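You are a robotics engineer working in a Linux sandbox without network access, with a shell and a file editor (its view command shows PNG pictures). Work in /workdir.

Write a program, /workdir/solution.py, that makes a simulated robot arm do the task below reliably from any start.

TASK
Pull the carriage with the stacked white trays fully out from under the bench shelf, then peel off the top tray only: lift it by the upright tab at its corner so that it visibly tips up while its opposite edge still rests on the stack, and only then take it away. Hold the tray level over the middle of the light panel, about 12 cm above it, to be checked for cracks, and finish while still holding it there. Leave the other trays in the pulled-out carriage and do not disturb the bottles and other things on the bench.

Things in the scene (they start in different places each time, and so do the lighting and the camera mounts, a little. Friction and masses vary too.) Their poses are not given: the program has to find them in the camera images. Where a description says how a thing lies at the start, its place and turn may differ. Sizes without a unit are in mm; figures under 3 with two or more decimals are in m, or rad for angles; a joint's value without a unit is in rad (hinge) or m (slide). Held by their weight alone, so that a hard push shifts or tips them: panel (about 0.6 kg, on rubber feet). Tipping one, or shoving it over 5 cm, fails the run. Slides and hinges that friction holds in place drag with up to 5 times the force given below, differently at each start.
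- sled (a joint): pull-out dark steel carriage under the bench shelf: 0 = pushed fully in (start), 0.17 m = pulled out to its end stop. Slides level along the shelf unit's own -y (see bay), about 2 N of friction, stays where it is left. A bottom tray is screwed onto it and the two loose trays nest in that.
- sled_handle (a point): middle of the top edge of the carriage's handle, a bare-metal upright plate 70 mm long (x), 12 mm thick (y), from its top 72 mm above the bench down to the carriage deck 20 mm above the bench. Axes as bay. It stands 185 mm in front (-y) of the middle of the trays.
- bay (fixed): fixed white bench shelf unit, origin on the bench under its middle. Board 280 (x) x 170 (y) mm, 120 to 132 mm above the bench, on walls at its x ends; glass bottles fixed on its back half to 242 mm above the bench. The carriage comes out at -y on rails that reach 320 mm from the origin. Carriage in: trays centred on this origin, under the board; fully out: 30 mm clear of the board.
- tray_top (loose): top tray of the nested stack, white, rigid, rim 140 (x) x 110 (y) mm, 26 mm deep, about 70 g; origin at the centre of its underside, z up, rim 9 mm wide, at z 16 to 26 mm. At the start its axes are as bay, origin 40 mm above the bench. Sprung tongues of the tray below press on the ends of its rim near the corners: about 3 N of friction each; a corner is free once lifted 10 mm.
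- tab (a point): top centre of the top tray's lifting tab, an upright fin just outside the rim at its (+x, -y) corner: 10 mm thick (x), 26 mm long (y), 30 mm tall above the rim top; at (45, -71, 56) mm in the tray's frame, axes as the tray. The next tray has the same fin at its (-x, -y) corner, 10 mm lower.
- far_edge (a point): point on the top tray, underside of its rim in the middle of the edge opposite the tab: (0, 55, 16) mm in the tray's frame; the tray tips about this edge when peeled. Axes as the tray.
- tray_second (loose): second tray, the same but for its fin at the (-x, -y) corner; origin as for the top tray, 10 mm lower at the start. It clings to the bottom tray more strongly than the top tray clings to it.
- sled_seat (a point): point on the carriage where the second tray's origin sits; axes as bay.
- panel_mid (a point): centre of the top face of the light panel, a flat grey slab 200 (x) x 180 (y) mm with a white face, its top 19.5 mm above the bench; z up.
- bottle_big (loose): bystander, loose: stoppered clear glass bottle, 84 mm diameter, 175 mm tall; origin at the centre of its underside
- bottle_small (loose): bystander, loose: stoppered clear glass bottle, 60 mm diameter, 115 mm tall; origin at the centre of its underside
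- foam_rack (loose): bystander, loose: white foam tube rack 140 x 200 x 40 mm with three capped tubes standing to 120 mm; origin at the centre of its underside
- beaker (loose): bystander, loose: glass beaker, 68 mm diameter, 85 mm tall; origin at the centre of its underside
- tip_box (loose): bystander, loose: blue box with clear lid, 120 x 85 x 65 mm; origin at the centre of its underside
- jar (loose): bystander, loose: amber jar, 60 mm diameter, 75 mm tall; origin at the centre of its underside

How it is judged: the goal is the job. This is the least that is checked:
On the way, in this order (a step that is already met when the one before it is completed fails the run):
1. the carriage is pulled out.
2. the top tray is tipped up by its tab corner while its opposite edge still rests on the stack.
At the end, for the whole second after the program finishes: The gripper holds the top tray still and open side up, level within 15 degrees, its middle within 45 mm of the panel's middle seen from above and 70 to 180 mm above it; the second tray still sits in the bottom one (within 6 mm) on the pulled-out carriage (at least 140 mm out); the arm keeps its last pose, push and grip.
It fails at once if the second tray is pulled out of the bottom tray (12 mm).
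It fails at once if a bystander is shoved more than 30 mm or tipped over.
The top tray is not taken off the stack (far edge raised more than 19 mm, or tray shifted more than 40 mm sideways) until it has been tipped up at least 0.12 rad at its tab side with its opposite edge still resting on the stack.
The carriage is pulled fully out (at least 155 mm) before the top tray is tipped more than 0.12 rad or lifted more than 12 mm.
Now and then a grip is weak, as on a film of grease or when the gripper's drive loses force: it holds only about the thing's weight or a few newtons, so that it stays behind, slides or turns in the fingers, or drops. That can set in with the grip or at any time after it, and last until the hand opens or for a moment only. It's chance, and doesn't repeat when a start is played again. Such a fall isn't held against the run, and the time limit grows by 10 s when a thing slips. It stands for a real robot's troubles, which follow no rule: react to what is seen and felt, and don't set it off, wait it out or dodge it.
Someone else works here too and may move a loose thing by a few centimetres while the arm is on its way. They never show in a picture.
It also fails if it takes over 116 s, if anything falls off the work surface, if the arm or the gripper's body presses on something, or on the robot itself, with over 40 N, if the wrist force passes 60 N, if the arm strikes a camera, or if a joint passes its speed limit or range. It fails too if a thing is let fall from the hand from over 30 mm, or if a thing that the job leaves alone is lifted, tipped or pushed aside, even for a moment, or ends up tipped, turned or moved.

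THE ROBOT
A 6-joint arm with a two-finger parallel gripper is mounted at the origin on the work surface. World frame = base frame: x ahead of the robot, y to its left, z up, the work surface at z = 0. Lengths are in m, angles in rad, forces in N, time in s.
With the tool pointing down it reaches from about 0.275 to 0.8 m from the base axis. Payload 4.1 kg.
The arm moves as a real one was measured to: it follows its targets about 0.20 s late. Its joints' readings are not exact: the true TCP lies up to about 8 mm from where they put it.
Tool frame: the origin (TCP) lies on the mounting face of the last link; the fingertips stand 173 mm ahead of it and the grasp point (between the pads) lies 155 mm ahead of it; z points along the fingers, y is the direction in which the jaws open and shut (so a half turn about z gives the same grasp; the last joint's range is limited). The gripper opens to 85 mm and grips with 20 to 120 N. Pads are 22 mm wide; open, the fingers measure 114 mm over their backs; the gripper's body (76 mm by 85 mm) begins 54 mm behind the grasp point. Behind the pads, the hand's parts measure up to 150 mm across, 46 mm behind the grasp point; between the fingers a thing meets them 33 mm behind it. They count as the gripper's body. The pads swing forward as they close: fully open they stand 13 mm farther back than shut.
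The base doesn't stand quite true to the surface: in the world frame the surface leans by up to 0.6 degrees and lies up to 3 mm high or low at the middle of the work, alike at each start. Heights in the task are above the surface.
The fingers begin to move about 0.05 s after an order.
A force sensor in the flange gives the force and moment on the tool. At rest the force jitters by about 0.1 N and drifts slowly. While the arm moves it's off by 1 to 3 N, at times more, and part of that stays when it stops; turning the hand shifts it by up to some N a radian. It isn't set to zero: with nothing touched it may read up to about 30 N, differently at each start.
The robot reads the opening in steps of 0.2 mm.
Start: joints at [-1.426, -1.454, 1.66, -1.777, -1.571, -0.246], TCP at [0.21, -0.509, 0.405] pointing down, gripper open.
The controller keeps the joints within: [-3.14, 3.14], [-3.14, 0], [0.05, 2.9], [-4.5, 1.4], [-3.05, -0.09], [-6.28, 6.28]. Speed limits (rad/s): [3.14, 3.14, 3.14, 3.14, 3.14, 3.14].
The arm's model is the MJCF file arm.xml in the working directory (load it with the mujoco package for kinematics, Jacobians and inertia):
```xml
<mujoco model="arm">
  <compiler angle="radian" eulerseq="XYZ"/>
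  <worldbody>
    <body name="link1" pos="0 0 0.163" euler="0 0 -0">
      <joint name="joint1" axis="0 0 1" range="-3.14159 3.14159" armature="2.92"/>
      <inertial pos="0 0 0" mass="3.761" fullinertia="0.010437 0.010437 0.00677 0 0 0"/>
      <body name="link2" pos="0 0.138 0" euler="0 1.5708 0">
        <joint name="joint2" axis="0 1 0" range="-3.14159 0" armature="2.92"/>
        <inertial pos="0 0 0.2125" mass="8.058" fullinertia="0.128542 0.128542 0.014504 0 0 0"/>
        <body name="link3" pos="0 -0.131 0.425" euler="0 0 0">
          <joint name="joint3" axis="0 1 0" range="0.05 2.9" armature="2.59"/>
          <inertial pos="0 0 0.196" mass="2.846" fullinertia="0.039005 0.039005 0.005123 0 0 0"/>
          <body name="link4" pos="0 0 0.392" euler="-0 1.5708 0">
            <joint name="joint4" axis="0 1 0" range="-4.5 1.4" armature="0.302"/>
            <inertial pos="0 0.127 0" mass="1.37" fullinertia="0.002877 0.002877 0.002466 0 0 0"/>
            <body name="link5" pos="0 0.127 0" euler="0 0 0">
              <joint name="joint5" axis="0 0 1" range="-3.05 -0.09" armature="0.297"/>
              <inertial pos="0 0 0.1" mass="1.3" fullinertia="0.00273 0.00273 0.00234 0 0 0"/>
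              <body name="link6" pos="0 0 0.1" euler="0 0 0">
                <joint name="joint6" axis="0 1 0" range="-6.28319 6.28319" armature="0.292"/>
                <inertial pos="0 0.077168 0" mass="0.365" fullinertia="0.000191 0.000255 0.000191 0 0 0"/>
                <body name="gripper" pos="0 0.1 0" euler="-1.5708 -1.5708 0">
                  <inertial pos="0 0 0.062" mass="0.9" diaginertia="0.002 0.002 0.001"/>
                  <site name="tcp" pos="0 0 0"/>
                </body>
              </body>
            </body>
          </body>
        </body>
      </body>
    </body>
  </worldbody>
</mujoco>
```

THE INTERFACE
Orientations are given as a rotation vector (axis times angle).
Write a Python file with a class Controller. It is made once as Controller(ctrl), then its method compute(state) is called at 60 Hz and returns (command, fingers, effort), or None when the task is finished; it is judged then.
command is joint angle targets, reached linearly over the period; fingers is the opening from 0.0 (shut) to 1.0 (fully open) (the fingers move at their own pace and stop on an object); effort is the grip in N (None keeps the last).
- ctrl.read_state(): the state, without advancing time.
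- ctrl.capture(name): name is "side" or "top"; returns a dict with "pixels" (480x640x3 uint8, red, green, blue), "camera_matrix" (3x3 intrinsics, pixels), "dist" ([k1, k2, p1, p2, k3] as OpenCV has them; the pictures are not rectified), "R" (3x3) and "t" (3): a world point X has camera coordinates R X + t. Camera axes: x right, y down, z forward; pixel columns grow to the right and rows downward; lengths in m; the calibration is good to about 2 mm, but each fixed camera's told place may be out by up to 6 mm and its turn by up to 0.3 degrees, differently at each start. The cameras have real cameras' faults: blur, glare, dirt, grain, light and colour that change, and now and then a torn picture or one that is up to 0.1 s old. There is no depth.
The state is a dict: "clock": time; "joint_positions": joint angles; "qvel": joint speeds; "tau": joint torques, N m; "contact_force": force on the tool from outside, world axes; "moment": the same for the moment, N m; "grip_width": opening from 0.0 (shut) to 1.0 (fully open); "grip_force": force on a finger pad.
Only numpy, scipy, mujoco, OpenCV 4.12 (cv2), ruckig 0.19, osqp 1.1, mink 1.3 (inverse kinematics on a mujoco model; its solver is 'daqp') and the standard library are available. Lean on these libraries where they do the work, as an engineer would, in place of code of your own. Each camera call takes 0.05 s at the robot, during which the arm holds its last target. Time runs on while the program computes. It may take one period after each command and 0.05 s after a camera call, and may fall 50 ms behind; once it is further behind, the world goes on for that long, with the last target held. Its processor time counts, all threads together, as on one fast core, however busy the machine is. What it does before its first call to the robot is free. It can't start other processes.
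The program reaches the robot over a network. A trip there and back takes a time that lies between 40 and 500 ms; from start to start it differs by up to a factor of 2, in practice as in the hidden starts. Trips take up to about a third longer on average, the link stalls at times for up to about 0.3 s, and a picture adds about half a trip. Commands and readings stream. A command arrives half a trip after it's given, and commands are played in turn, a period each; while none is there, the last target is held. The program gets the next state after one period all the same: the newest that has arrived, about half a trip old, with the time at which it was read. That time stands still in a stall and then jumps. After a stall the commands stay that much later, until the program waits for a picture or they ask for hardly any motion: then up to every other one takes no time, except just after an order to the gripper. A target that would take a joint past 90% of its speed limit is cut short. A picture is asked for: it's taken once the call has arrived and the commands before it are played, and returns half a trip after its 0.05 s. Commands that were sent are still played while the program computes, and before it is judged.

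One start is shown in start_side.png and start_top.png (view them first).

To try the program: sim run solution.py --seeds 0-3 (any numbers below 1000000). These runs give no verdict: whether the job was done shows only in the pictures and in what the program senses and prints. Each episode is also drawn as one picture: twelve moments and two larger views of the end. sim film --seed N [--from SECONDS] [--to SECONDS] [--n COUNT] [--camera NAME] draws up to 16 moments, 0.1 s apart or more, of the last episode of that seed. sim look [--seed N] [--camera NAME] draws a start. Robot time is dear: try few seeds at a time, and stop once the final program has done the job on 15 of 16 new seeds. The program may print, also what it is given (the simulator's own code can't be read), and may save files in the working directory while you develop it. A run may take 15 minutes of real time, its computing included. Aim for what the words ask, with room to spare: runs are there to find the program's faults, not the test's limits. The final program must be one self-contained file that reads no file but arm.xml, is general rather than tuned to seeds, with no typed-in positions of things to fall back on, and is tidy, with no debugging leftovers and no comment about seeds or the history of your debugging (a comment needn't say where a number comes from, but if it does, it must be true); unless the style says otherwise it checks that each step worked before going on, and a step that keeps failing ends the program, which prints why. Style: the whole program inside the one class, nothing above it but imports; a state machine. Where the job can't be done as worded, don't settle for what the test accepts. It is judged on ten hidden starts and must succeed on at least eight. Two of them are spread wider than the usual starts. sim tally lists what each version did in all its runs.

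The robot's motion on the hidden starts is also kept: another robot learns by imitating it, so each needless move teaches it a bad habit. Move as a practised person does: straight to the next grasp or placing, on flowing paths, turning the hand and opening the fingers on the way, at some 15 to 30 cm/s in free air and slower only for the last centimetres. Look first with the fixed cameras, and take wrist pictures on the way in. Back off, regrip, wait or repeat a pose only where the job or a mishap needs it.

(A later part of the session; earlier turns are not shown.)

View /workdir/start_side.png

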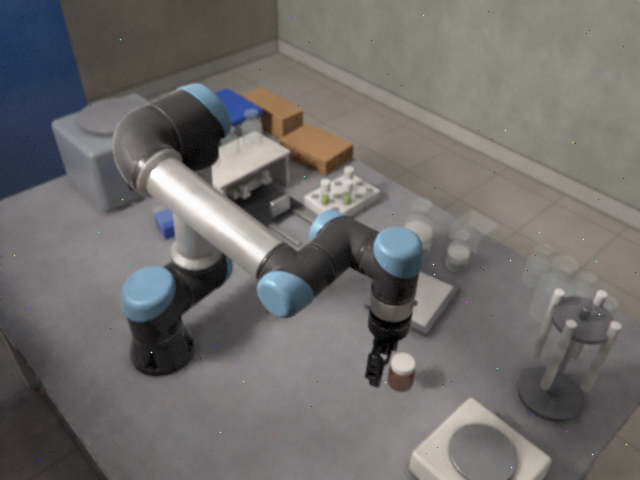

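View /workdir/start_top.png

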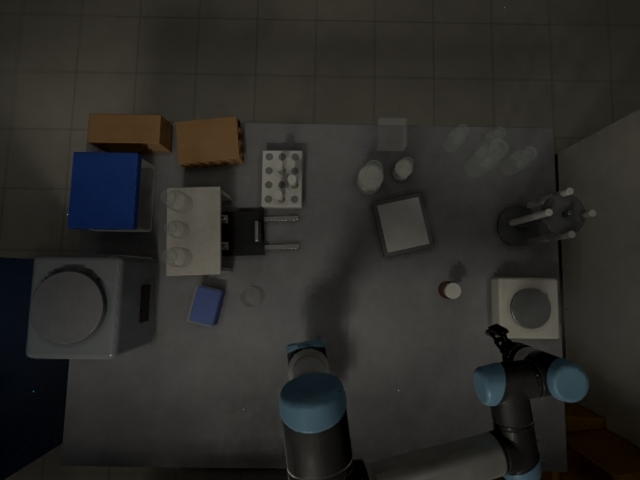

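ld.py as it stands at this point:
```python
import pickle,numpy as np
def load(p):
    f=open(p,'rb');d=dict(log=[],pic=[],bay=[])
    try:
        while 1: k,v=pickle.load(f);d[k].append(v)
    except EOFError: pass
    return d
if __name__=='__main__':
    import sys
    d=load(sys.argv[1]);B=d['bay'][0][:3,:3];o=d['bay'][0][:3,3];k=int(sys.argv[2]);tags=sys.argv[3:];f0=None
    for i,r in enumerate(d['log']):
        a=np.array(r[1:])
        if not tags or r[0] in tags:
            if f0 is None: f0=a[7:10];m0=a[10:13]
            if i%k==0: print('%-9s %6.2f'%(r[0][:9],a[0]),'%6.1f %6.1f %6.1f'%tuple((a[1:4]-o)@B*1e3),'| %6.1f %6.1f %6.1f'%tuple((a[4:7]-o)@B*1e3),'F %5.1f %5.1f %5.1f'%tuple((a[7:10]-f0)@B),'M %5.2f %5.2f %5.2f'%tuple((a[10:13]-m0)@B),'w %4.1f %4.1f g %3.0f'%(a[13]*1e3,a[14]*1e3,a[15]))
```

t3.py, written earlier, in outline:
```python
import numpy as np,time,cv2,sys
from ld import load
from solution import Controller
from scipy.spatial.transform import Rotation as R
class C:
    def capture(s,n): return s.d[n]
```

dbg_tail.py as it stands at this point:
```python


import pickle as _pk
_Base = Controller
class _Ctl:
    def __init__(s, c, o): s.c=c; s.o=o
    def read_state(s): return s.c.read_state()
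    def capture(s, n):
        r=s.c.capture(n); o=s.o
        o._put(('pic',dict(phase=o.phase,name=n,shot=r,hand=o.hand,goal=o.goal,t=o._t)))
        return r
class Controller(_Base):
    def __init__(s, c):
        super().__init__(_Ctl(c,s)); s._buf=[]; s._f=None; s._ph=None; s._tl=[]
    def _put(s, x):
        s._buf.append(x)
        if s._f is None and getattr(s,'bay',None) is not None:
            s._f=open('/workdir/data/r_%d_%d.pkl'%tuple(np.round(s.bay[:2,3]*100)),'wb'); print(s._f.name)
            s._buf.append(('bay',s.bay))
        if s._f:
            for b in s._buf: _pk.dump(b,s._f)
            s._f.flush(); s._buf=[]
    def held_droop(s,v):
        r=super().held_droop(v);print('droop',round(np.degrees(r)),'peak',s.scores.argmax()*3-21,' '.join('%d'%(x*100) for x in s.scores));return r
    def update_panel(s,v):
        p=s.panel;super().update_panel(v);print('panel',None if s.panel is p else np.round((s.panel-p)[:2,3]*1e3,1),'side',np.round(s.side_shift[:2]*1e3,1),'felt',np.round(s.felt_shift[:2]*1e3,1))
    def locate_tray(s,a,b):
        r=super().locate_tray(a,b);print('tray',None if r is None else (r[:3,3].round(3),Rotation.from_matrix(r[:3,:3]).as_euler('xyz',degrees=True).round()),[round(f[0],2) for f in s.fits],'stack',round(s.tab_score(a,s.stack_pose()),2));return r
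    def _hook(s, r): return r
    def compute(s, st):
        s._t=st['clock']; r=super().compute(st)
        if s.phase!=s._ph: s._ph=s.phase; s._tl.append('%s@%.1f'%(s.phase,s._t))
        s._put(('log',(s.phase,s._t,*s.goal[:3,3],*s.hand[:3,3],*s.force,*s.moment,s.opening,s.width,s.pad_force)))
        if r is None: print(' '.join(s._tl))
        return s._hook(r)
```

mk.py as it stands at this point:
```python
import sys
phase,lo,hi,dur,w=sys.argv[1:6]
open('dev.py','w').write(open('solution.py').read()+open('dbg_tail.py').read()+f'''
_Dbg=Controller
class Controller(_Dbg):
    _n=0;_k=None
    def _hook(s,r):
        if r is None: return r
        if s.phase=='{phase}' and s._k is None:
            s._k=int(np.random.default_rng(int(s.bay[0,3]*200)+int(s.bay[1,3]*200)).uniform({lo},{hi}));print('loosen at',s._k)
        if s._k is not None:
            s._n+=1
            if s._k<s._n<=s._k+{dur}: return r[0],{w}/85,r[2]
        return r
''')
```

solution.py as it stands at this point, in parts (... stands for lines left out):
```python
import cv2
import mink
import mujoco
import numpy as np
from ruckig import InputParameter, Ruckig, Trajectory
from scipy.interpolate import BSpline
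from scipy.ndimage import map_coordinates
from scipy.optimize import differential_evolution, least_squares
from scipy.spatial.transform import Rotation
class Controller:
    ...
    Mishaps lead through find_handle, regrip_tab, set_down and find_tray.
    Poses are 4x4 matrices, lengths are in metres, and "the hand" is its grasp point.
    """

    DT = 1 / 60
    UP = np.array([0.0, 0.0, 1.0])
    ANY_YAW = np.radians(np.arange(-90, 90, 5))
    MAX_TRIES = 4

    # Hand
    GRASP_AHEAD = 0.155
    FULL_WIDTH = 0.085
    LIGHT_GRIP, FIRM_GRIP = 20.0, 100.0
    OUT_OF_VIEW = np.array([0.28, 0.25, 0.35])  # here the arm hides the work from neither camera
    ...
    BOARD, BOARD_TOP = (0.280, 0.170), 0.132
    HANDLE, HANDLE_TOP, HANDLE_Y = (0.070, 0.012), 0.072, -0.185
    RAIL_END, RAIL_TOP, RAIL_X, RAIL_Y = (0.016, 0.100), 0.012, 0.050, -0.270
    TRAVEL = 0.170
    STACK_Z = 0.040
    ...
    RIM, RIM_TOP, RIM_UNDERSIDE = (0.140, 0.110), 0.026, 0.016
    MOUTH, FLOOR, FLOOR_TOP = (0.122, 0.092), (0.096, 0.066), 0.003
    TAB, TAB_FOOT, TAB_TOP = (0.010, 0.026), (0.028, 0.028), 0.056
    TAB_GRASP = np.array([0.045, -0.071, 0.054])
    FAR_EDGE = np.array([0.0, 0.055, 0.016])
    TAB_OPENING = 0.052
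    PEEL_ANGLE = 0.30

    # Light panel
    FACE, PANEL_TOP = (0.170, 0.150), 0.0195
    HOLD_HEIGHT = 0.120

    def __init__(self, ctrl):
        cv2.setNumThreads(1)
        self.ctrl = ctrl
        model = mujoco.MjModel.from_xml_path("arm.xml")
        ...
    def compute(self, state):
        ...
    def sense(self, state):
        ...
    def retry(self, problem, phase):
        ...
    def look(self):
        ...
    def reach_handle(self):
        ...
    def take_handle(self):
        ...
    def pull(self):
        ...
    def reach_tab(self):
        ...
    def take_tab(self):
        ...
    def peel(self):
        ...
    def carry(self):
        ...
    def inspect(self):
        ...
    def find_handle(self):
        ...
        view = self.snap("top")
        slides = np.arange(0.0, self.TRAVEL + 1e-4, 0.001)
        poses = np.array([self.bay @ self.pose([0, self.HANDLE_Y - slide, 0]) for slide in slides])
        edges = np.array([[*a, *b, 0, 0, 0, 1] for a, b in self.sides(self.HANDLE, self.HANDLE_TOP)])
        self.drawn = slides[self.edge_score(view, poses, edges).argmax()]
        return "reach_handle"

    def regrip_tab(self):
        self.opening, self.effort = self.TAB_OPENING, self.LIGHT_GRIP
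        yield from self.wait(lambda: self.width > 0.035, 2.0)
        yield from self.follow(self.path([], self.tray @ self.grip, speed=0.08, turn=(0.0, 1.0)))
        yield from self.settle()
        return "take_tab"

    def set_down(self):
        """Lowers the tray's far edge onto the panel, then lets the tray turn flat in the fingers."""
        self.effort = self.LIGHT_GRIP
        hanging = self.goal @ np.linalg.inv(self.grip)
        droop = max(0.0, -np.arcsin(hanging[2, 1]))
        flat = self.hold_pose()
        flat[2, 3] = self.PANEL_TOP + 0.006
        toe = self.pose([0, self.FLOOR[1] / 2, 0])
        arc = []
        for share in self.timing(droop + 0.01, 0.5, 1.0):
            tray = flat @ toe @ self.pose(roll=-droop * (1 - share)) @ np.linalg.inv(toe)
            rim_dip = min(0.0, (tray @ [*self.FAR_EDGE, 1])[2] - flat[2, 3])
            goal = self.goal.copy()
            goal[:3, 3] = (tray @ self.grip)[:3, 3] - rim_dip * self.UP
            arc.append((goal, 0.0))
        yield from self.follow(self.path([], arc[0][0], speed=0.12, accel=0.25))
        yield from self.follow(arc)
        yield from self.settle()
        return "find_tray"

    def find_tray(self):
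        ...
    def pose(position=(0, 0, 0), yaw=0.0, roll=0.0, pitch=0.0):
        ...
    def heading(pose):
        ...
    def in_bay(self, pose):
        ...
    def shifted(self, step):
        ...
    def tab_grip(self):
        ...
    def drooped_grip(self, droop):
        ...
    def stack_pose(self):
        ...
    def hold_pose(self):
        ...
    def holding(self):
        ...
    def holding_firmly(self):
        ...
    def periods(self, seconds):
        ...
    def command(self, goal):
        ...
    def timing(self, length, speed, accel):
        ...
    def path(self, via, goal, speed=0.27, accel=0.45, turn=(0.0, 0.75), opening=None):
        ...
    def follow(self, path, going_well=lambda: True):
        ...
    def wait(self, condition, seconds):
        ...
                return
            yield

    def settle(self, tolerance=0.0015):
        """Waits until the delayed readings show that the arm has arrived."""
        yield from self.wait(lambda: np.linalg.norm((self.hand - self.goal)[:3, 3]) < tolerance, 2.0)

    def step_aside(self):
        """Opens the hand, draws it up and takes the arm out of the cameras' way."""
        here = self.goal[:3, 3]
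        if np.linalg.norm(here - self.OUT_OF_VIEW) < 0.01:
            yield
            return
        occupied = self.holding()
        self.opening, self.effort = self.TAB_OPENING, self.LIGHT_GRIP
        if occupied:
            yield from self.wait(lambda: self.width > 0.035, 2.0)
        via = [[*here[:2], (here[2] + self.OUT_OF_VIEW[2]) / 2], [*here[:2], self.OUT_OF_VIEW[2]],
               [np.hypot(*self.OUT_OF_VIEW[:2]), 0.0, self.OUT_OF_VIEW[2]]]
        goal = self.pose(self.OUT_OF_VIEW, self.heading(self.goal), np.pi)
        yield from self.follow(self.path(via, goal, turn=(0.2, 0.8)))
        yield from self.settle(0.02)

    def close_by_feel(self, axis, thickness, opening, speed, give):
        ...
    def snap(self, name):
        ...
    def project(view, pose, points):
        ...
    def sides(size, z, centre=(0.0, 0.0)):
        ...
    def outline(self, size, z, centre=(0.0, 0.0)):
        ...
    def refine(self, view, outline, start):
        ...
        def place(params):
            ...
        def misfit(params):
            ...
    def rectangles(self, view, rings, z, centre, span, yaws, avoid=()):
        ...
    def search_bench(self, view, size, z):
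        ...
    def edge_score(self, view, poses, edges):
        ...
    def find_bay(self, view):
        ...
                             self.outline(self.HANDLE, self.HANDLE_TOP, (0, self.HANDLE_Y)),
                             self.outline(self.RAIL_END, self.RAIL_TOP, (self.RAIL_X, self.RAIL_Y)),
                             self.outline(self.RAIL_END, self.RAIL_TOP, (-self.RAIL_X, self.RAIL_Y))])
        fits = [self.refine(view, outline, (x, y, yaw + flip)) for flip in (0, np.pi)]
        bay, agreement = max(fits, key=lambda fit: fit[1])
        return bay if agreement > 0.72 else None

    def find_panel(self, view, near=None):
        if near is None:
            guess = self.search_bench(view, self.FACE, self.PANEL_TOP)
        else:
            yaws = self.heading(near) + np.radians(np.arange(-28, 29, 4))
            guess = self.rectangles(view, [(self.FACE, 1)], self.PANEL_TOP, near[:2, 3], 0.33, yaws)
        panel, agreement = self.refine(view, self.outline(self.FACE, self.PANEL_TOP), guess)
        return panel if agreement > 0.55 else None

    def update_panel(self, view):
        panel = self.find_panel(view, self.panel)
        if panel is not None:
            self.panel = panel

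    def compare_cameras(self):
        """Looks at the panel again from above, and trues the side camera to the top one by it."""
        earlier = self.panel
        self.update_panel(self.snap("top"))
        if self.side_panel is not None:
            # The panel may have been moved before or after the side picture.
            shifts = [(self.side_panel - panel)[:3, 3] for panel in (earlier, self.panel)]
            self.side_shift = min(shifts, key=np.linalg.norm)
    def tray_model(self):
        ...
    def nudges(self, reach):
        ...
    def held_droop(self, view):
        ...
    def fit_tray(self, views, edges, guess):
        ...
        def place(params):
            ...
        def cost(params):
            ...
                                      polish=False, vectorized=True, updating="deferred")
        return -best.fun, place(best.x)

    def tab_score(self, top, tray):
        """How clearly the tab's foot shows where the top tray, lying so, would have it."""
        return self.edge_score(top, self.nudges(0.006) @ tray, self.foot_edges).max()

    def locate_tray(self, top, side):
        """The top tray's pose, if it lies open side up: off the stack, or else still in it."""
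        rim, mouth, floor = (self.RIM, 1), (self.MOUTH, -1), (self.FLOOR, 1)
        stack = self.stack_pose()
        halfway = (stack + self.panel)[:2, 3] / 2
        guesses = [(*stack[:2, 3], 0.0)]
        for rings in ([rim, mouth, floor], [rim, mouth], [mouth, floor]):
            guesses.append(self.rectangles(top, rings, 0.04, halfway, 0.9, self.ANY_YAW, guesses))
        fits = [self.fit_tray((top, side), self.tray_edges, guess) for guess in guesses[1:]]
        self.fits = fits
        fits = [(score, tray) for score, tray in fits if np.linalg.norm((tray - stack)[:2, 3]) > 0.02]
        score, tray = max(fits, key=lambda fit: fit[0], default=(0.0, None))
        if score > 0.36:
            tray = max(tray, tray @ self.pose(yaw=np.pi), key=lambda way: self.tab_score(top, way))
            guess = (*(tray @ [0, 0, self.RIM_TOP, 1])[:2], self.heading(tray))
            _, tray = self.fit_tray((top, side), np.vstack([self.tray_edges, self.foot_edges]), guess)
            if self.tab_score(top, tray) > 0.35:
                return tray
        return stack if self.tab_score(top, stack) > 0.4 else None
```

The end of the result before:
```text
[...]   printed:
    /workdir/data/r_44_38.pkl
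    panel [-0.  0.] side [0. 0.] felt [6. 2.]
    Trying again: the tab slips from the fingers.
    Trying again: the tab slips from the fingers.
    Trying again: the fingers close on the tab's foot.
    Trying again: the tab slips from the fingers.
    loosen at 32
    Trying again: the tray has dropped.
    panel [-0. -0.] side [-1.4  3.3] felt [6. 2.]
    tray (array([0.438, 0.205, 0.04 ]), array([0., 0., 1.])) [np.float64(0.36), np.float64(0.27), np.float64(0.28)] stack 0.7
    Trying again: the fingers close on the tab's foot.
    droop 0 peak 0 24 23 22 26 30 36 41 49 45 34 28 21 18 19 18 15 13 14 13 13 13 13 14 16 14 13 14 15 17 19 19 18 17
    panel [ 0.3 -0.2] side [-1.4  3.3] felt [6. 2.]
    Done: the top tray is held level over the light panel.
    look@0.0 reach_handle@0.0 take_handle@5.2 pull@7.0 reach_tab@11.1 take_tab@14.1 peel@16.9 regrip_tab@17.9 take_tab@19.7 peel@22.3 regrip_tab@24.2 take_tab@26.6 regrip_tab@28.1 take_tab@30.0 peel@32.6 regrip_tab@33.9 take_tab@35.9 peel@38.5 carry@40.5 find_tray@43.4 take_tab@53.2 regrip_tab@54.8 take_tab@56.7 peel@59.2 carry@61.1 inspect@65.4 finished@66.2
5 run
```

```bash
cd /workdir; cp data/r_53_32.pkl data/r_53_21.pkl data/r_53_38.pkl data/r_56_31.pkl data/r_44_38.pkl drops; python ld.py data/r_44_38.pkl 8 peel regrip_tab | cut -c1-140| head -75; python t3.py drops/r_53_32.pkl drops/r_53_21.pkl; cp o.png o2.png; python - <<'E'
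from ld import load
import numpy as np,cv2
T=[]
for f,ph,n in [('53_32','find_tray','top'),('53_32','find_tray','side'),('53_21','find_tray','top'),('53_21','find_tray','side'),('56_31','reach_tab','side'),('56_31','inspect','side')]:
    p=[p for p in load(f'drops/r_{f}.pkl')['pic'] if p['phase']==ph and p['name']==n][0]
    im=p['shot']['pixels'];im=(im[170:350,320:500] if n=='side' else im[130:310,320:500]).astype(float)
    T.append(cv2.resize((255*np.clip(im/np.percentile(im,99.8),0,1)).astype(np.uint8),None,fx=3.4,fy=3.4,interpolation=2))
cv2.imwrite('o.png',np.vstack([np.hstack(T[::2]),np.hstack(T[1::2])])[...,::-1])
E
```

View /workdir/o.png

View /workdir/o2.png

```text
peel       17.00   51.0 -239.0   94.1 |   51.1 -239.1   94.4 F  -0.3  -0.1   0.1 M -0.00  0.02 -0.01 w  0.0  7.8 g  99
peel       17.15   51.0 -238.7   95.0 |   51.2 -239.1   94.4 F  -0.4  -0.3   0.2 M -0.01  0.06 -0.01 w  0.0  7.8 g  99
peel       17.29   51.0 -238.0   97.5 |   51.2 -239.1   94.2 F   2.4   0.3  -4.0 M -0.01 -0.65 -0.04 w  0.0  9.4 g  25
peel       17.46   51.0 -237.5   99.0 |   51.2 -239.1   94.2 F   2.4   0.4  -3.9 M -0.00 -0.59 -0.04 w  0.0  9.4 g  23
peel       17.58   51.0 -237.4   99.3 |   51.2 -239.1   94.2 F   2.4   0.4  -4.0 M -0.00 -0.60 -0.04 w  0.0  9.4 g  23
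peel       17.69   51.0 -237.4   99.3 |   51.1 -239.0   94.3 F   2.9   0.4  -5.8 M -0.00 -0.70 -0.03 w  0.0  9.4 g  23
peel       17.85   51.0 -237.4   99.3 |   51.0 -238.7   95.2 F   2.6   0.1  -8.0 M -0.06 -0.67 -0.02 w  0.0  9.4 g  22
regrip_ta  17.98   51.0 -237.4   99.3 |   50.9 -238.1   96.9 F   2.7   0.1  -8.2 M -0.04 -0.65 -0.02 w 52.0  9.4 g  21
regrip_ta  18.12   51.0 -237.4   99.3 |   51.0 -237.7   98.4 F   3.1   0.3  -8.4 M -0.01 -0.63 -0.02 w 52.0  9.4 g  20
regrip_ta  18.25   51.0 -237.4   99.3 |   51.0 -237.5   98.9 F   3.2   0.1  -8.1 M -0.01 -0.64 -0.02 w 52.0  9.4 g  20
regrip_ta  18.38   51.0 -237.4   99.3 |   51.0 -237.5   99.1 F   3.7  -0.1  -8.2 M -0.05 -0.70 -0.01 w 52.0  9.4 g  23
regrip_ta  18.44   51.0 -237.4   99.3 |   51.0 -237.4   99.2 F   3.7  -0.1  -8.1 M -0.03 -0.70 -0.01 w 52.0  9.4 g  23
regrip_ta  18.65   51.0 -237.4   99.3 |   51.0 -237.4   99.3 F   3.5   0.3  -6.4 M  0.04 -0.45  0.04 w 52.0 38.8 g   0
regrip_ta  18.75   51.0 -237.8   98.1 |   51.0 -237.4   99.3 F   3.6   0.2  -6.5 M  0.04 -0.46  0.04 w 52.0 51.6 g   0
regrip_ta  18.90   51.0 -238.7   95.2 |   51.0 -237.4   99.3 F   3.6   0.2  -6.4 M  0.05 -0.46  0.04 w 52.0 52.1 g   0
regrip_ta  18.90   51.0 -239.1   94.0 |   51.0 -237.4   99.3 F   3.6   0.2  -6.4 M  0.05 -0.46  0.04 w 52.0 52.1 g   0
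regrip_ta  19.19   51.0 -239.1   94.0 |   51.0 -237.4   99.3 F   3.5   0.3  -6.3 M  0.04 -0.45  0.05 w 52.0 52.1 g   0
regrip_ta  19.32   51.0 -239.1   94.0 |   51.0 -237.4   99.3 F   3.4   0.3  -6.5 M  0.05 -0.45  0.04 w 52.0 52.1 g   0
regrip_ta  19.44   51.0 -239.1   94.0 |   51.0 -237.4   99.1 F   3.5   0.5  -6.4 M  0.05 -0.45  0.05 w 52.0 52.1 g   0
regrip_ta  19.56   51.0 -239.1   94.0 |   51.0 -237.7   98.1 F   3.6   0.2  -6.5 M  0.04 -0.46  0.04 w 52.0 52.1 g   0
regrip_ta  19.72   51.0 -239.1   94.0 |   51.0 -238.6   95.6 F   2.9   0.1  -6.2 M  0.00 -0.45  0.03 w 52.0 52.1 g   0
peel       22.37   51.0 -239.0   94.0 |   51.0 -239.1   94.0 F   2.9  -0.2  -6.0 M -0.03 -0.62 -0.01 w  0.0  7.9 g  99
peel       22.49   51.0 -238.8   94.8 |   51.0 -239.1   94.0 F   2.8  -0.3  -6.1 M -0.02 -0.62 -0.01 w  0.0  7.9 g  99
peel       22.53   51.0 -238.0   97.4 |   51.0 -239.1   94.0 F   2.7  -0.2  -6.1 M -0.03 -0.62 -0.00 w  0.0  7.9 g  99
peel       22.77   51.0 -236.4  102.0 |   51.0 -239.1   94.0 F   2.8  -0.2  -6.1 M -0.02 -0.62 -0.01 w  0.0  7.9 g  99
peel       22.89   51.0 -234.2  107.5 |   51.0 -239.1   94.0 F   2.8  -0.1  -6.0 M -0.02 -0.62  0.00 w  0.0  7.9 g  99
peel       23.00   51.0 -231.6  113.1 |   51.0 -239.1   94.0 F   2.8  -0.3  -6.0 M -0.02 -0.62 -0.00 w  0.0  7.9 g  99
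peel       23.18   51.0 -228.9  118.5 |   51.0 -238.9   94.4 F   2.7   0.2  -7.4 M  0.14 -0.70 -0.01 w  0.0  7.9 g 100
peel       23.32   51.0 -226.0  123.6 |   51.0 -238.5   95.9 F   3.3   0.7  -7.1 M  0.25 -0.82  0.02 w  0.0  7.9 g 100
peel       23.44   51.0 -223.7  127.3 |   51.0 -237.4   98.9 F   3.3   0.8  -7.4 M  0.37 -0.84  0.03 w  0.0  7.9 g 100
peel       23.47   51.0 -222.5  129.1 |   51.0 -237.1   99.7 F   3.4   0.6  -7.7 M  0.40 -0.84  0.02 w  0.0  7.9 g 100
peel       23.60   51.0 -222.2  129.5 |   51.0 -235.3  104.5 F   3.3   0.6  -6.7 M  0.49 -0.84  0.02 w  0.0  7.9 g 100
peel       23.85   51.0 -222.2  129.5 |   51.0 -231.2  113.7 F   2.5   0.9  -5.3 M  0.73 -0.57  0.07 w  0.0  7.9 g 100
peel       23.98   51.0 -222.2  129.5 |   51.0 -228.6  118.7 F   2.6  -0.4  -4.2 M  0.87 -0.56  0.03 w  0.0  7.9 g 100
peel       24.09   51.0 -222.2  129.5 |   51.0 -226.4  122.6 F   2.3  -0.2  -4.7 M  0.98 -0.54  0.04 w  0.0  7.9 g 100
regrip_ta  24.23   51.0 -222.2  129.5 |   51.0 -224.2  126.2 F   2.7  -0.3  -7.1 M  0.82 -0.57 -0.01 w 52.0  9.2 g  32
regrip_ta  24.39   51.0 -222.2  129.5 |   51.0 -222.7  128.6 F   3.1   0.1  -7.0 M  0.84 -0.56  0.01 w 52.0  9.7 g   8
regrip_ta  24.50   51.0 -222.2  129.5 |   51.0 -222.3  129.2 F   2.6  -0.0  -6.7 M  0.83 -0.55 -0.01 w 52.0  9.7 g   8
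regrip_ta  24.60   51.0 -222.2  129.5 |   51.0 -222.2  129.4 F   2.7   0.2  -6.6 M  0.82 -0.55  0.01 w 52.0  9.7 g   8
regrip_ta  24.77   51.0 -222.2  129.5 |   51.0 -222.2  129.5 F   2.7  -0.0  -5.6 M  0.83 -0.56  0.03 w 52.0  7.8 g 100
regrip_ta  24.90   51.0 -222.2  129.5 |   51.0 -222.2  129.5 F   2.8   0.2  -6.0 M  0.79 -0.52 -0.03 w 52.0 21.1 g   0
regrip_ta  25.04   51.0 -222.2  129.5 |   51.0 -222.2  129.5 F   2.8   0.2  -5.8 M  0.78 -0.52 -0.02 w 52.0 42.2 g   0
regrip_ta  25.18   51.0 -223.0  127.9 |   51.0 -222.2  129.6 F   3.0   0.1  -6.0 M  0.78 -0.51 -0.02 w 52.0 51.9 g   0
regrip_ta  25.28   51.0 -225.9  121.6 |   51.0 -222.2  129.5 F   2.9  -0.1  -6.0 M  0.79 -0.52 -0.02 w 52.0 52.1 g   0
regrip_ta  25.43   51.0 -230.3  112.4 |   51.0 -222.2  129.5 F   2.8   0.2  -5.9 M  0.79 -0.52 -0.02 w 52.0 52.1 g   0
regrip_ta  25.59   51.0 -234.8  103.0 |   51.0 -222.2  129.5 F   3.0   0.0  -6.0 M  0.79 -0.52 -0.02 w 52.0 52.1 g   0
regrip_ta  25.68   51.0 -238.0   96.1 |   51.0 -222.2  129.5 F   2.8   0.2  -6.3 M  0.79 -0.51 -0.03 w 52.0 52.1 g   0
regrip_ta  25.81   51.0 -239.0   94.1 |   51.0 -222.3  129.3 F   3.3   0.5  -6.2 M  0.79 -0.52 -0.01 w 52.0 52.1 g   0
regrip_ta  25.96   51.0 -239.1   94.0 |   51.0 -223.2  127.1 F   2.9  -0.2  -5.3 M  0.71 -0.52 -0.02 w 52.0 52.1 g   0
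regrip_ta  26.09   51.0 -239.1   94.0 |   51.0 -226.0  121.3 F   2.3   0.7  -5.8 M  0.60 -0.50 -0.01 w 52.0 52.1 g   0
regrip_ta  26.25   51.0 -239.1   94.0 |   50.9 -230.8  111.2 F   3.4  -0.3  -5.3 M  0.39 -0.50  0.02 w 52.0 52.1 g   0
regrip_ta  26.38   51.0 -239.1   94.0 |   50.9 -234.9  102.7 F   3.1  -0.5  -6.0 M  0.19 -0.47 -0.00 w 52.0 52.1 g   0
regrip_ta  26.52   51.0 -239.1   94.0 |   50.9 -237.7   96.9 F   3.4   0.3  -6.3 M  0.05 -0.48  0.03 w 52.0 52.1 g   0
regrip_ta  28.22   51.0 -239.1   94.0 |   51.0 -239.1   94.0 F   2.9   0.3  -5.2 M -0.05 -0.41  0.05 w 52.0 24.8 g  21
regrip_ta  28.35   51.0 -239.1   94.0 |   51.0 -239.1   94.1 F   2.8   0.3  -5.3 M -0.05 -0.41  0.05 w 52.0 24.8 g  21
regrip_ta  28.51   51.0 -239.1   94.0 |   51.0 -239.1   94.0 F   2.9   0.3  -5.2 M -0.05 -0.40  0.05 w 52.0 24.8 g  21
regrip_ta  28.60   51.0 -239.1   94.0 |   51.0 -239.1   94.0 F   3.0   0.2  -5.2 M -0.05 -0.41  0.05 w 52.0 24.8 g  21
regrip_ta  28.68   51.0 -239.1   94.0 |   51.0 -239.1   94.0 F   2.9   0.2  -5.0 M -0.05 -0.41  0.05 w 52.0 24.8 g  21
regrip_ta  28.81   51.0 -239.1   94.0 |   51.0 -239.1   94.0 F   3.0   0.3  -5.8 M -0.02 -0.45  0.04 w 52.0 35.5 g   0
regrip_ta  28.99   51.0 -239.1   94.9 |   51.0 -239.1   94.0 F   3.1   0.5  -5.8 M -0.01 -0.45  0.04 w 52.0 51.9 g   0
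regrip_ta  29.11   51.0 -239.1   98.5 |   51.0 -239.1   94.0 F   2.9   0.4  -5.7 M -0.01 -0.46  0.03 w 52.0 52.1 g   0
regrip_ta  29.31   51.0 -239.1  101.6 |   51.0 -239.0   94.0 F   3.1   0.4  -6.0 M -0.02 -0.45  0.03 w 52.0 52.1 g   0
regrip_ta  29.41   51.0 -239.1  102.0 |   51.0 -239.1   94.0 F   2.9   0.3  -5.7 M -0.02 -0.46  0.03 w 52.0 52.1 g   0
regrip_ta  29.59   51.0 -239.1  102.0 |   51.0 -239.0   94.0 F   2.8   0.6  -6.1 M -0.01 -0.45  0.04 w 52.0 52.1 g   0
regrip_ta  29.70   51.0 -239.1  102.0 |   51.0 -239.1   94.6 F   3.2   0.5  -6.2 M -0.01 -0.45  0.03 w 52.0 52.1 g   0
regrip_ta  29.82   51.0 -239.1  102.0 |   50.9 -239.1   96.5 F   2.8   0.3  -6.2 M -0.01 -0.44  0.03 w 52.0 52.1 g   0
regrip_ta  29.99   51.0 -239.1  102.0 |   51.0 -239.1  100.2 F   2.9   0.4  -6.2 M -0.01 -0.45  0.03 w 52.0 52.1 g   0
peel       32.61   51.0 -239.1  102.0 |   51.1 -239.1  102.1 F   2.7  -0.3  -3.6 M  0.02 -0.40  0.05 w  0.0  7.8 g 106
peel       32.74   51.0 -238.9  102.4 |   51.1 -239.1  102.2 F   2.5   0.2  -4.3 M  0.01 -0.39  0.05 w  0.0  7.8 g 106
peel       32.90   51.0 -238.4  104.2 |   51.1 -239.1  102.2 F   2.5   0.1  -4.3 M  0.01 -0.39  0.05 w  0.0  7.8 g 106
peel       32.98   51.0 -237.0  108.1 |   51.1 -239.1  102.2 F   2.8   0.3  -4.5 M -0.01 -0.47  0.06 w  0.0  7.8 g 106
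peel       33.11   51.0 -235.6  112.3 |   51.1 -239.0  102.1 F   3.3   0.4  -6.2 M  0.08 -0.63  0.05 w  0.0  9.7 g  11
peel       33.27   51.0 -234.9  114.1 |   51.1 -239.0  102.1 F   3.4   0.4  -6.1 M  0.07 -0.64  0.05 w  0.0  9.7 g  11
peel       33.37   51.0 -234.9  114.2 |   51.1 -239.0  102.1 F   3.4   0.6  -6.3 M  0.11 -0.63  0.05 w  0.0  9.7 g  10
peel       33.58   51.0 -234.9  114.2 |   50.9 -238.7  103.2 F   3.1   0.3  -7.5 M  0.14 -0.55  0.02 w  0.0  9.7 g  10
drops/r_53_32.pkl [-0.002  0.004  0.   ]
2.5274102800000002 False
stack tab 0.09059996975949959
   [ 0.502 -0.362  0.013] [ -0.6  -2.5 -43.4] 0.41 0.12
   [0.752 0.076 0.02 ] [  4.8  -2.7 -94.1] 0.33 0.32
   [0.839 0.077 0.017] [17.9 -6.1 91. ] 0.3 0.41
drops/r_53_21.pkl [0.    0.002 0.   ]
2.772912548999999 False
stack tab 0.10650314747196411
   [ 0.409 -0.389  0.001] [  0.6   0.5 -14.6] 0.51 0.33
   [0.734 0.063 0.003] [ 7.5 -0.6 89.8] 0.34 0.3
   [0.834 0.059 0.019] [-10.2   1.7 -90.4] 0.31 0.43
```

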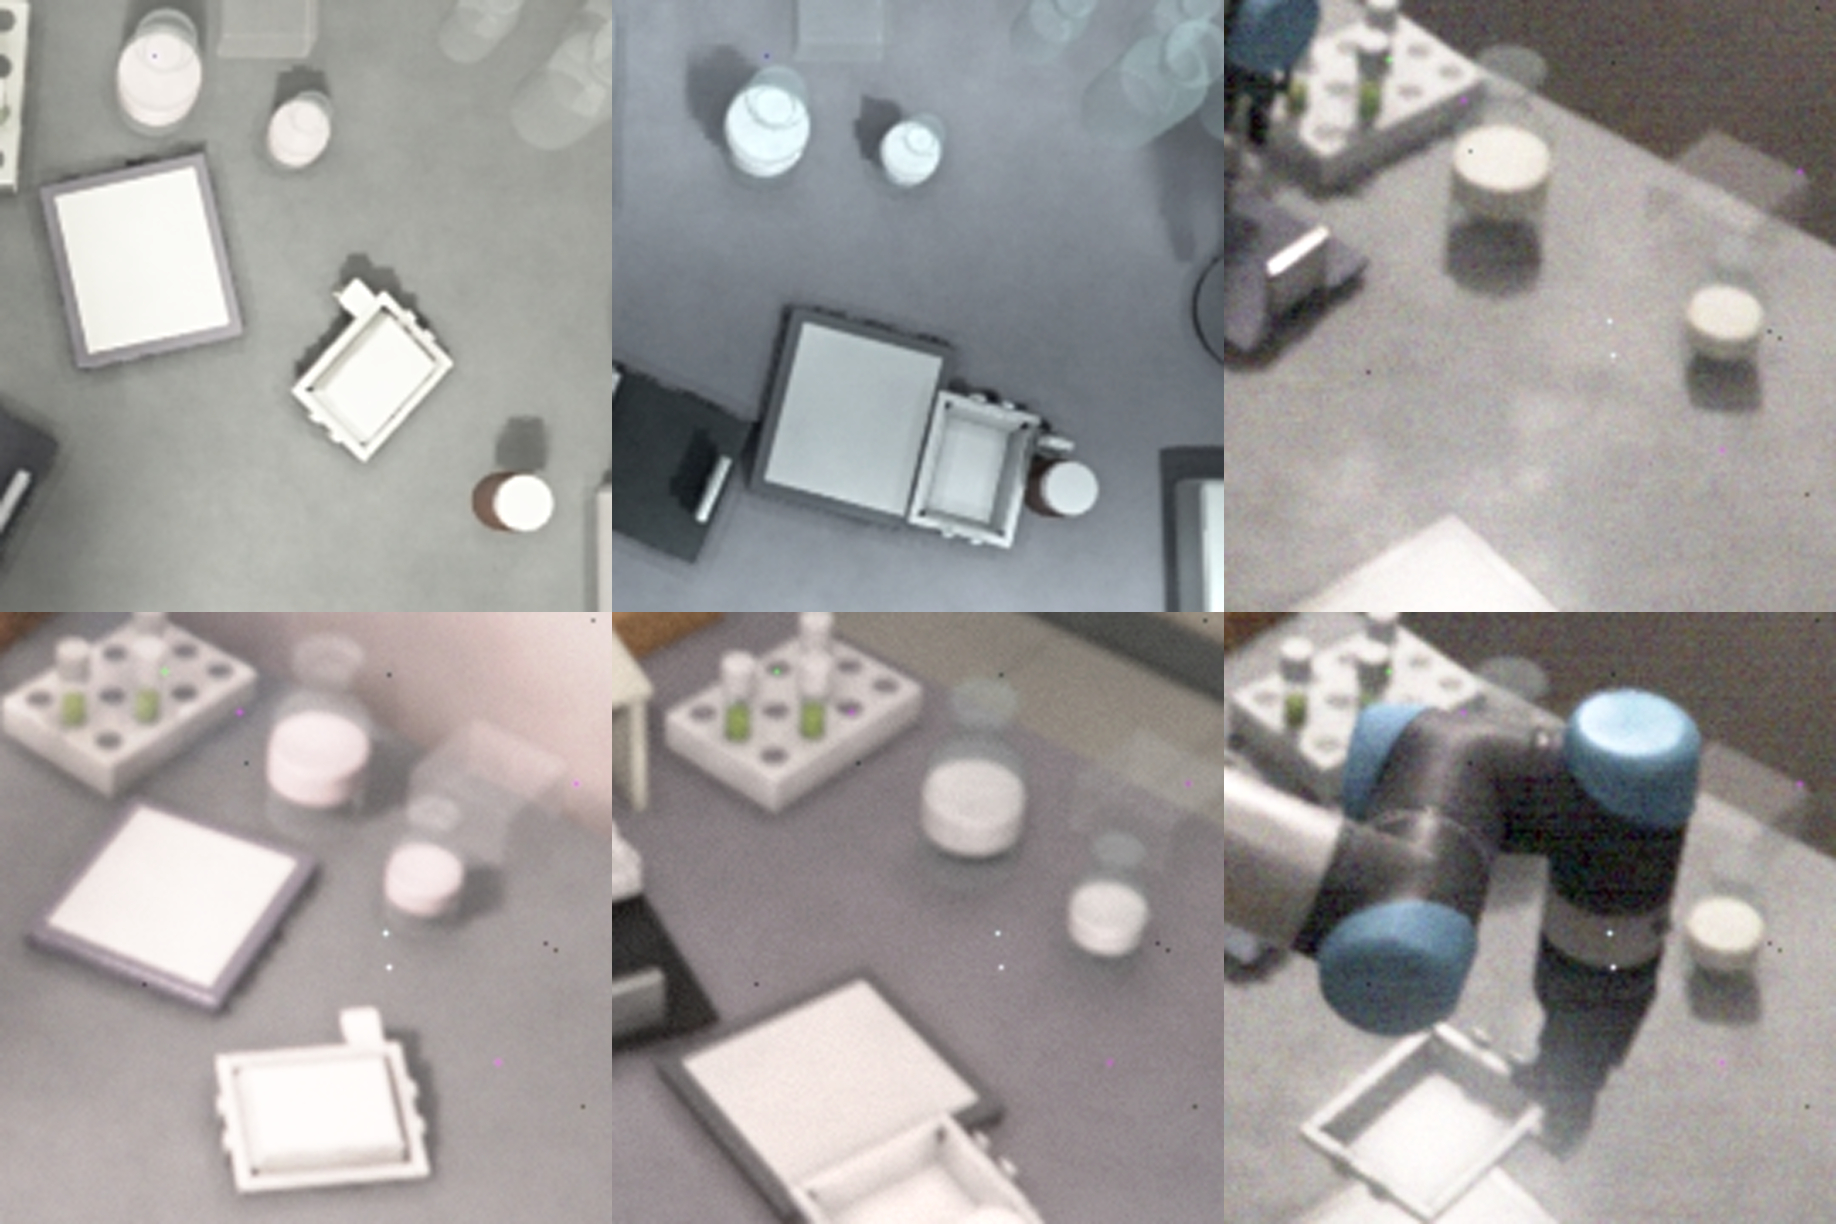

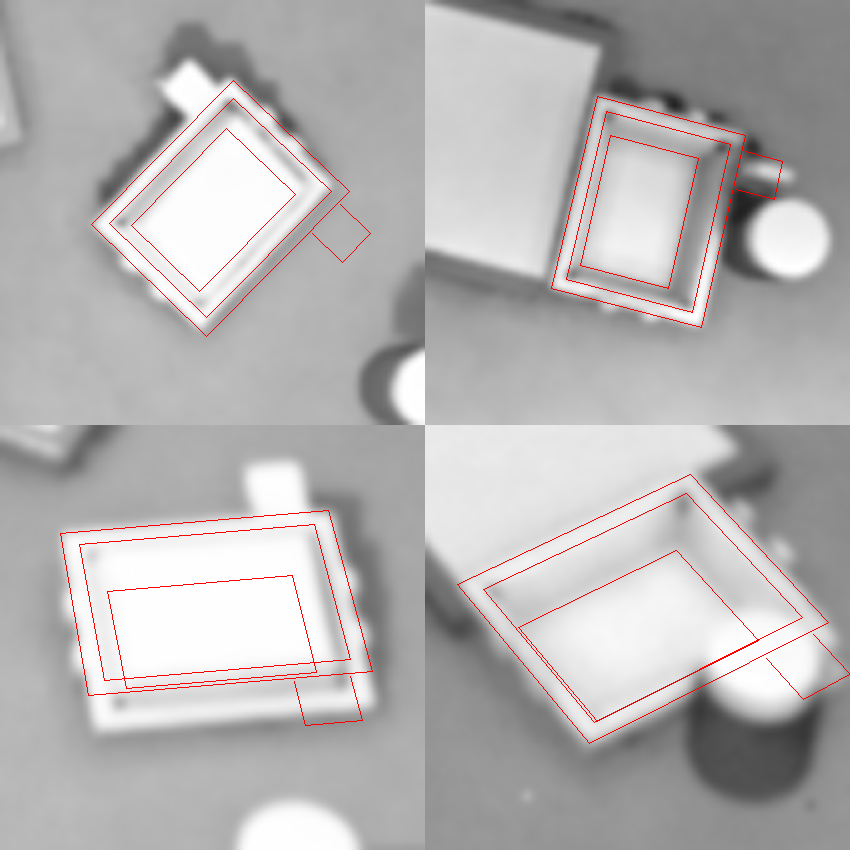

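```bash
cd /workdir; python - <<'E'
s=open('solution.py').read()
def rep(a,b):
    global s
    assert s.count(a)==1,a
    s=s.replace(a,b)
i=s.index("    def locate_tray")
s=s[:i]+'''    def locate_tray(self, top, side):
        """The top tray's pose, in the stack or elsewhere; None unless it lies open side up."""
        stack = self.stack_pose()
        if self.tab_score(top, stack) > 0.45:
            return stack
        rim, mouth, floor = (self.RIM, 1), (self.MOUTH, -1), (self.FLOOR, 1)
        halfway = (stack + self.panel)[:2, 3] / 2
        guesses = [(*stack[:2, 3], 0.0)]
        for rings in ([rim, mouth, floor], [rim, mouth], [mouth, floor]):
            guesses.append(self.rectangles(top, rings, 0.04, halfway, 0.9, self.ANY_YAW, guesses))
        fits = [self.fit_tray((top, side), self.tray_edges, guess) for guess in guesses[1:]]
        self.fits = fits
        fits = [(score, tray) for score, tray in fits if np.linalg.norm((tray - stack)[:2, 3]) > 0.02]
        score, tray = max(fits, key=lambda fit: fit[0], default=(0.0, None))
        if score < 0.375:
            return None
        tray = max(tray, tray @ self.pose(yaw=np.pi), key=lambda way: self.tab_score(top, way))
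        guess = (*(tray @ [0, 0, self.RIM_TOP, 1])[:2], self.heading(tray))
        _, tray = self.fit_tray((top, side), np.vstack([self.tray_edges, self.foot_edges]), guess)
        return tray if self.tab_score(top, tray) > 0.25 else None
'''
i=s.index("    def regrip_tab");j=s.index("    def set_down")
s=s[:i]+'''    def regrip_tab(self):
        """Lays the tray back if it is tipped and still in the fingers, and takes a fresh hold."""
        goal = self.tray @ self.grip
        self.effort = self.LIGHT_GRIP
        if not (self.holding() and self.goal[2, 3] > goal[2, 3] + 0.002):
            yield from self.let_go()
        yield from self.follow(self.path([], goal, speed=0.06, turn=(0.0, 1.0)))
        yield from self.settle(0.003)
        yield from self.let_go()
        return "take_tab"

'''+s[j:]
rep("""        occupied = self.holding()
        self.opening, self.effort = self.TAB_OPENING, self.LIGHT_GRIP
        if occupied:
            yield from self.wait(lambda: self.width > 0.035, 2.0)
""","""        yield from self.let_go()
""")
rep("    def step_aside","""    def let_go(self):
        self.opening, self.effort = self.TAB_OPENING, self.LIGHT_GRIP
        yield from self.wait(lambda: self.width > 0.035, 2.0)

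    def step_aside""")
rep("MAX_TRIES = 4","MAX_TRIES = 6")
open('solution.py','w').write(s)
E
sed -i 's/for f in s.fits\]/for f in getattr(s,"fits",[])]/' dbg_tail.py
cat > t4.py <<'E'
from t3 import *
import glob
d=load('drops/r_56_31.pkl');T=[]
for p in d['pic'][:4]:
    c.d={p['name']:p['shot']};v=k.snap(p['name'])
    if p['phase']=='look': pan=k.find_panel(v)
    g=k.rectangles(v,[(k.FACE,1)],k.PANEL_TOP,pan[:2,3],.33,k.heading(pan)+np.radians(np.arange(-28,29,4)))
    q,a=k.refine(v,k.outline(k.FACE,k.PANEL_TOP),g);print(p['phase'],p['name'],g,q[:2,3],a)
    u=k.project(v,pan,np.array([[0,0,.02]]))[0];im=cv2.getRectSubPix(v['grey'],(140,140),tuple(u));T.append(cv2.resize(im,None,fx=3,fy=3))
cv2.imwrite('o.png',np.hstack(T).astype(np.uint8))
E
python t4.py
```

View /workdir/o.png

```text
look top (np.float64(0.3646592080639357), np.float64(-0.3625262177996979), np.float64(-0.17654436709594126)) [ 0.363 -0.364] 1.0
reach_tab side (np.float64(0.35864849553616107), np.float64(-0.37059599691120104), np.float64(-0.17654436709594126)) [ 0.361 -0.374] 0.4875
take_tab top (np.float64(0.3646592080639357), np.float64(-0.3625262177996979), np.float64(-0.17654436709594126)) [ 0.363 -0.364] 1.0
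find_tray top (np.float64(0.3646592080639357), np.float64(-0.3625262177996979), np.float64(-0.17654436709594126)) [ 0.363 -0.364] 1.0
```

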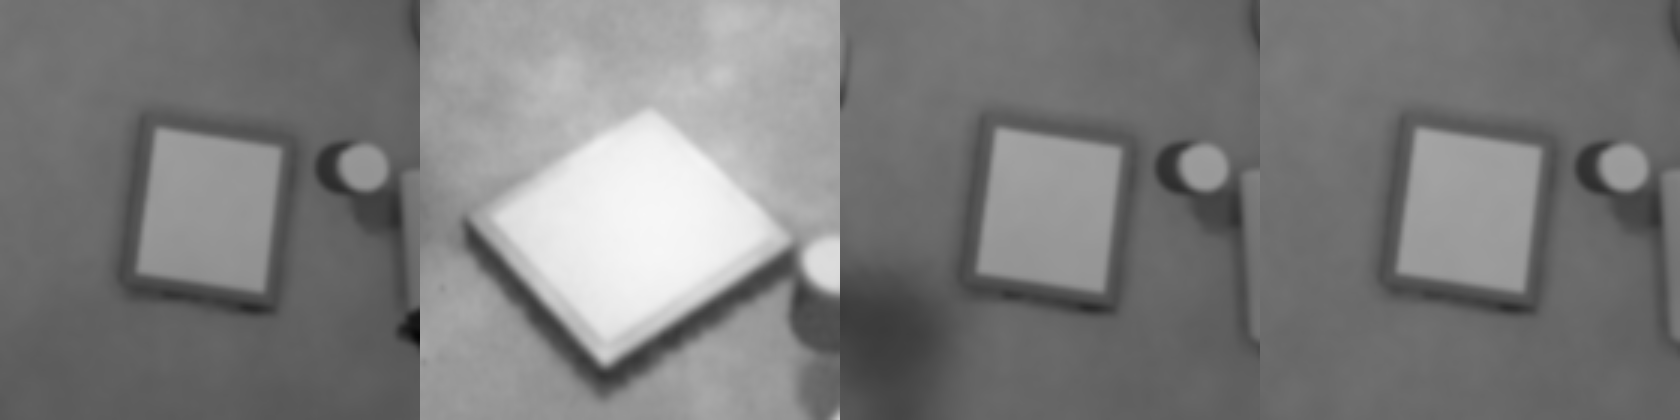

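```bash
cd /workdir; python - <<'E'
s=open('solution.py').read()
i=s.index("    def find_panel");j=s.index("    def update_panel")
s=s[:i]+'''    def find_panel(self, view, near=None):
        """Goes by the white face, or by the whole slab when glare makes its frame white too."""
        best, best_agreement = None, 0.55
        for size in (self.FACE, self.SLAB):
            if near is None:
                guess = self.search_bench(view, size, self.PANEL_TOP)
            else:
                yaws = self.heading(near) + np.radians(np.arange(-28, 29, 4))
                guess = self.rectangles(view, [(size, 1)], self.PANEL_TOP, near[:2, 3], 0.36, yaws)
            panel, agreement = self.refine(view, self.outline(size, self.PANEL_TOP), guess)
            if agreement > 0.8:
                return panel
            if agreement > best_agreement:
                best, best_agreement = panel, agreement
        return best if near is not None else None

'''+s[j:]
s=s.replace("FACE, PANEL_TOP = (0.170, 0.150), 0.0195","SLAB, FACE, PANEL_TOP = (0.200, 0.180), (0.170, 0.150), 0.0195")
open('solution.py','w').write(s)
E
cat > t4.py <<'E'
from t3 import *
import glob
for f in sorted(glob.glob('drops/*')+glob.glob('held/*')):
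  d=load(f);o=[]
  for p in d['pic']:
    c.d={p['name']:p['shot']};v=k.snap(p['name'])
    if p['phase']=='look': pan=k.find_panel(v);continue
    q=k.find_panel(v,pan);o.append(p['name'][0]+(':None' if q is None else '%d,%d'%tuple((q-pan)[:2,3]*1e3)))
  print(f,*o)
E
python t4.py
cat > mk2.py <<'E'
open('dev.py','w').write(open('solution.py').read()+open('dbg_tail.py').read()+'''
_Dbg=Controller
class Controller(_Dbg):
    _n=0;_done=False;_c=0
    def sense(s,st):
        super().sense(st)
        if s.phase=='peel' and not s._done and s.hand[2,3]>.120: s.pad_force=5.
        if s.phase=='regrip_tab' and s.hand[2,3]>.118: s._done=True
    def _hook(s,r):
        if r is None: return r
        if s.phase=='carry':
            s._c+=1
            if 120<s._c<=120+5+int(s.bay[0,3]*200)%5: print('loose');return r[0],10.2/85,r[2]
        return r
''')
E
python mk2.py; rm data/r_*; sim run dev.py --seeds 23-25 | grep -v drawn | uniq -c
```

```text
drops/r_44_38.pkl s-1,3 t0,0 t0,0 s-1,3 s-1,3
drops/r_46_25.pkl t0,0 s-6,7 t:None s-6,6 t0,0
drops/r_53_21.pkl s-20,17 t-21,15 s-20,17 t-21,16 s-20,17 t-21,16 s-20,18 t-21,16 s-20,18 t-21,16 s-20,18
drops/r_53_32.pkl s-3,3 t0,0 s27,20 t30,16 s28,20 t30,16 s28,20 t30,16 s28,20 t30,16 s28,20
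drops/r_53_38.pkl s-7,-2 t0,0 t0,0 s-6,-2 s-7,-3
drops/r_54_33.pkl t0,0 s-2,-4 t0,0 s-2,-4 t0,0
drops/r_56_29.pkl t0,0 s9,4 t0,1 s8,4 t0,0
drops/r_56_31.pkl s:None t0,0 t0,0 s:None s:None
drops/r_57_29.pkl t0,0 s-33,-7 t-19,-10 s-33,-7 t-19,-11
held/r_50_26.pkl s-1,-5 t0,0 s-1,-5
held/r_50_28.pkl s29,-2 t19,-3 s28,-2
held/r_50_31.pkl s-5,-4 t0,0 s-5,-4
held/r_50_39.pkl s-30,-34 t-17,-26 s-30,-34
held/r_50_43.pkl s-1,0 t0,0 s-2,0
held/r_56_36.pkl s5,-6 t0,0 s5,-6
      1 seed 23: ran (29.05 s, 0.11 s of it while the program computed)
      1   peaks (forces smoothed over 0.04 s; joint_speed as a share of its limit): {'wrist_N': 45.53, 'joint_speed': 0.55}; upsets: ['panel was moved 27 mm at 2.7 s']
      1   printed:
      1     /workdir/data/r_48_34.pkl
      1     panel [21.1 16.6] side [0. 0.] felt [3.9 2.1]
      1     Trying again: the tab slips from the fingers.
      5     loose
      1     droop 0 peak 6 13 18 18 17 17 18 21 24 29 30 30 27 25 24 23 24 21 21 22 22 25 27 23 26 22 18 16 14 13 13 12 12 11
      1     panel [-0.2 -0.3] side [-10.9  -1. ] felt [3.9 2.1]
      1     Done: the top tray is held level over the light panel.
      1     look@0.0 reach_handle@0.0 take_handle@4.8 pull@6.3 reach_tab@10.2 take_tab@12.8 peel@15.4 regrip_tab@17.1 take_tab@19.4 peel@21.6 carry@23.4 inspect@26.7 finished@27.4
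      1 seed 24: ran (111.77 s, 5.75 s of it while the program computed)
      1   peaks (forces smoothed over 0.04 s; joint_speed as a share of its limit): {'wrist_N': 29.05, 'joint_speed': 0.57}; upsets: ['panel was moved 35 mm at 7.1 s']
      1   printed:
      1     /workdir/data/r_54_23.pkl
      1     panel [-31.3 -14.4] side [0. 0.] felt [10. -9.]
      1     Trying again: the tab slips from the fingers.
      8     loose
      1     Trying again: the tray has dropped.
      1     panel [-0.1 -0.1] side [  2.1 -15. ] felt [10. -9.]
      1     tray None [np.float64(0.46), np.float64(0.33), np.float64(0.33)] stack 0.16
      1     Trying again: the tray is not to be found open side up.
      1     panel [0.  0.1] side [  2.1 -15. ] felt [10. -9.]
      1     tray None [np.float64(0.47), np.float64(0.33), np.float64(0.33)] stack 0.17
      1     Trying again: the tray is not to be found open side up.
      1     panel [-0.1 -0.1] side [  2.1 -15. ] felt [10. -9.]
      1     tray (array([ 0.39 , -0.296,  0.002]), array([-13.,  -0.,  99.])) [np.float64(0.47), np.float64(0.32), np.float64(0.32)] stack 0.16
      1     Trying again: the fingers miss the tab.
      1     panel [0.  0.1] side [  2.1 -15. ] felt [10. -9.]
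      1     tray (array([ 0.39 , -0.296,  0.002]), array([-13.,   0.,  99.])) [np.float64(0.47), np.float64(0.33), np.float64(0.33)] stack 0.16
      1     Trying again: the fingers miss the tab.
      1     panel [ 0.  -0.1] side [  2.1 -15. ] felt [10. -9.]
      1     tray (array([ 0.389, -0.297,  0.003]), array([-11.,   0.,  99.])) [np.float64(0.47), np.float64(0.33), np.float64(0.33)] stack 0.16
      1     Trying again: the fingers miss the tab.
      1     panel [0. 0.] side [  2.1 -15. ] felt [10. -9.]
      1     tray (array([ 0.39 , -0.296,  0.002]), array([-13.,   0.,  99.])) [np.float64(0.43), np.float64(0.33), np.float64(0.33)] stack 0.16
      1     Trying again: the fingers miss the tab.
      1     panel [-0.  0.] side [  2.1 -15. ] felt [10. -9.]
      1     tray (array([ 0.39 , -0.296,  0.002]), array([-13.,  -0.,  99.])) [np.float64(0.47), np.float64(0.33), np.float64(0.33)] stack 0.16
      1     Trying again: the fingers miss the tab.
      1     panel [-0. -0.] side [  2.1 -15. ] felt [10. -9.]
      1     tray (array([ 0.39 , -0.297,  0.002]), array([-13.,   0.,  99.])) [np.float64(0.46), np.float64(0.33), np.float64(0.33)] stack 0.16
      1     Giving up after 6 tries: the fingers miss the tab.
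      1     look@0.0 reach_handle@0.0 take_handle@4.5 pull@6.0 reach_tab@9.8 take_tab@12.4 peel@14.8 regrip_tab@16.5 take_tab@18.4 peel@20.5 carry@22.4 find_tray@25.7 take_tab@39.7 find_tray@42.4 take_tab@53.2 find_tray@56.0 take_tab@66.6 find_tray@69.3 take_tab@80.2 find_tray@83.0 take_tab@93.7 find_tray@96.5 take_tab@107.4 finished@110.1
      1 seed 25: ran (48.79 s, 3.57 s of it while the program computed)
      1   peaks (forces smoothed over 0.04 s; joint_speed as a share of its limit): {'wrist_N': 25.15, 'joint_speed': 0.54}
      1   printed:
      1     /workdir/data/r_61_23.pkl
      1     panel [-0.  -0.1] side [0. 0.] felt [10.8  1.6]
      1     Trying again: the tab slips from the fingers.
      7     loose
      1     Trying again: the tray has dropped.
      1     panel None side [9.9 2.1] felt [10.8  1.6]
      1     tray None [np.float64(0.22), np.float64(0.38), np.float64(0.3)] stack 0.11
      1     Trying again: the tray is not to be found open side up.
      1     panel None side [9.9 2.1] felt [10.8  1.6]
      1     tray None [np.float64(0.23), np.float64(0.26), np.float64(0.34)] stack 0.12
      1     Trying again: the tray is not to be found open side up.
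      1     panel None side [9.9 2.1] felt [10.8  1.6]
      1     tray None [np.float64(0.23), np.float64(0.36), np.float64(0.31)] stack 0.16
      1     Trying again: the tray is not to be found open side up.
      1     panel [-0.7 -0.1] side [9.9 2.1] felt [10.8  1.6]
      1     tray None [np.float64(0.22), np.float64(0.38), np.float64(0.31)] stack 0.14
      1     Trying again: the tray is not to be found open side up.
      1     panel None side [9.9 2.1] felt [10.8  1.6]
      1     tray None [np.float64(0.23), np.float64(0.26), np.float64(0.3)] stack 0.18
      1     Trying again: the tray is not to be found open side up.
      1     panel None side [9.9 2.1] felt [10.8  1.6]
      1     tray None [np.float64(0.22), np.float64(0.37), np.float64(0.3)] stack 0.13
      1     Giving up after 6 tries: the tray is not to be found open side up.
      1     look@0.0 reach_handle@0.0 take_handle@5.0 pull@6.7 reach_tab@11.0 take_tab@14.0 peel@16.9 regrip_tab@18.8 take_tab@21.3 peel@23.7 carry@25.6 find_tray@29.1 finished@45.0
      1 3 run
```

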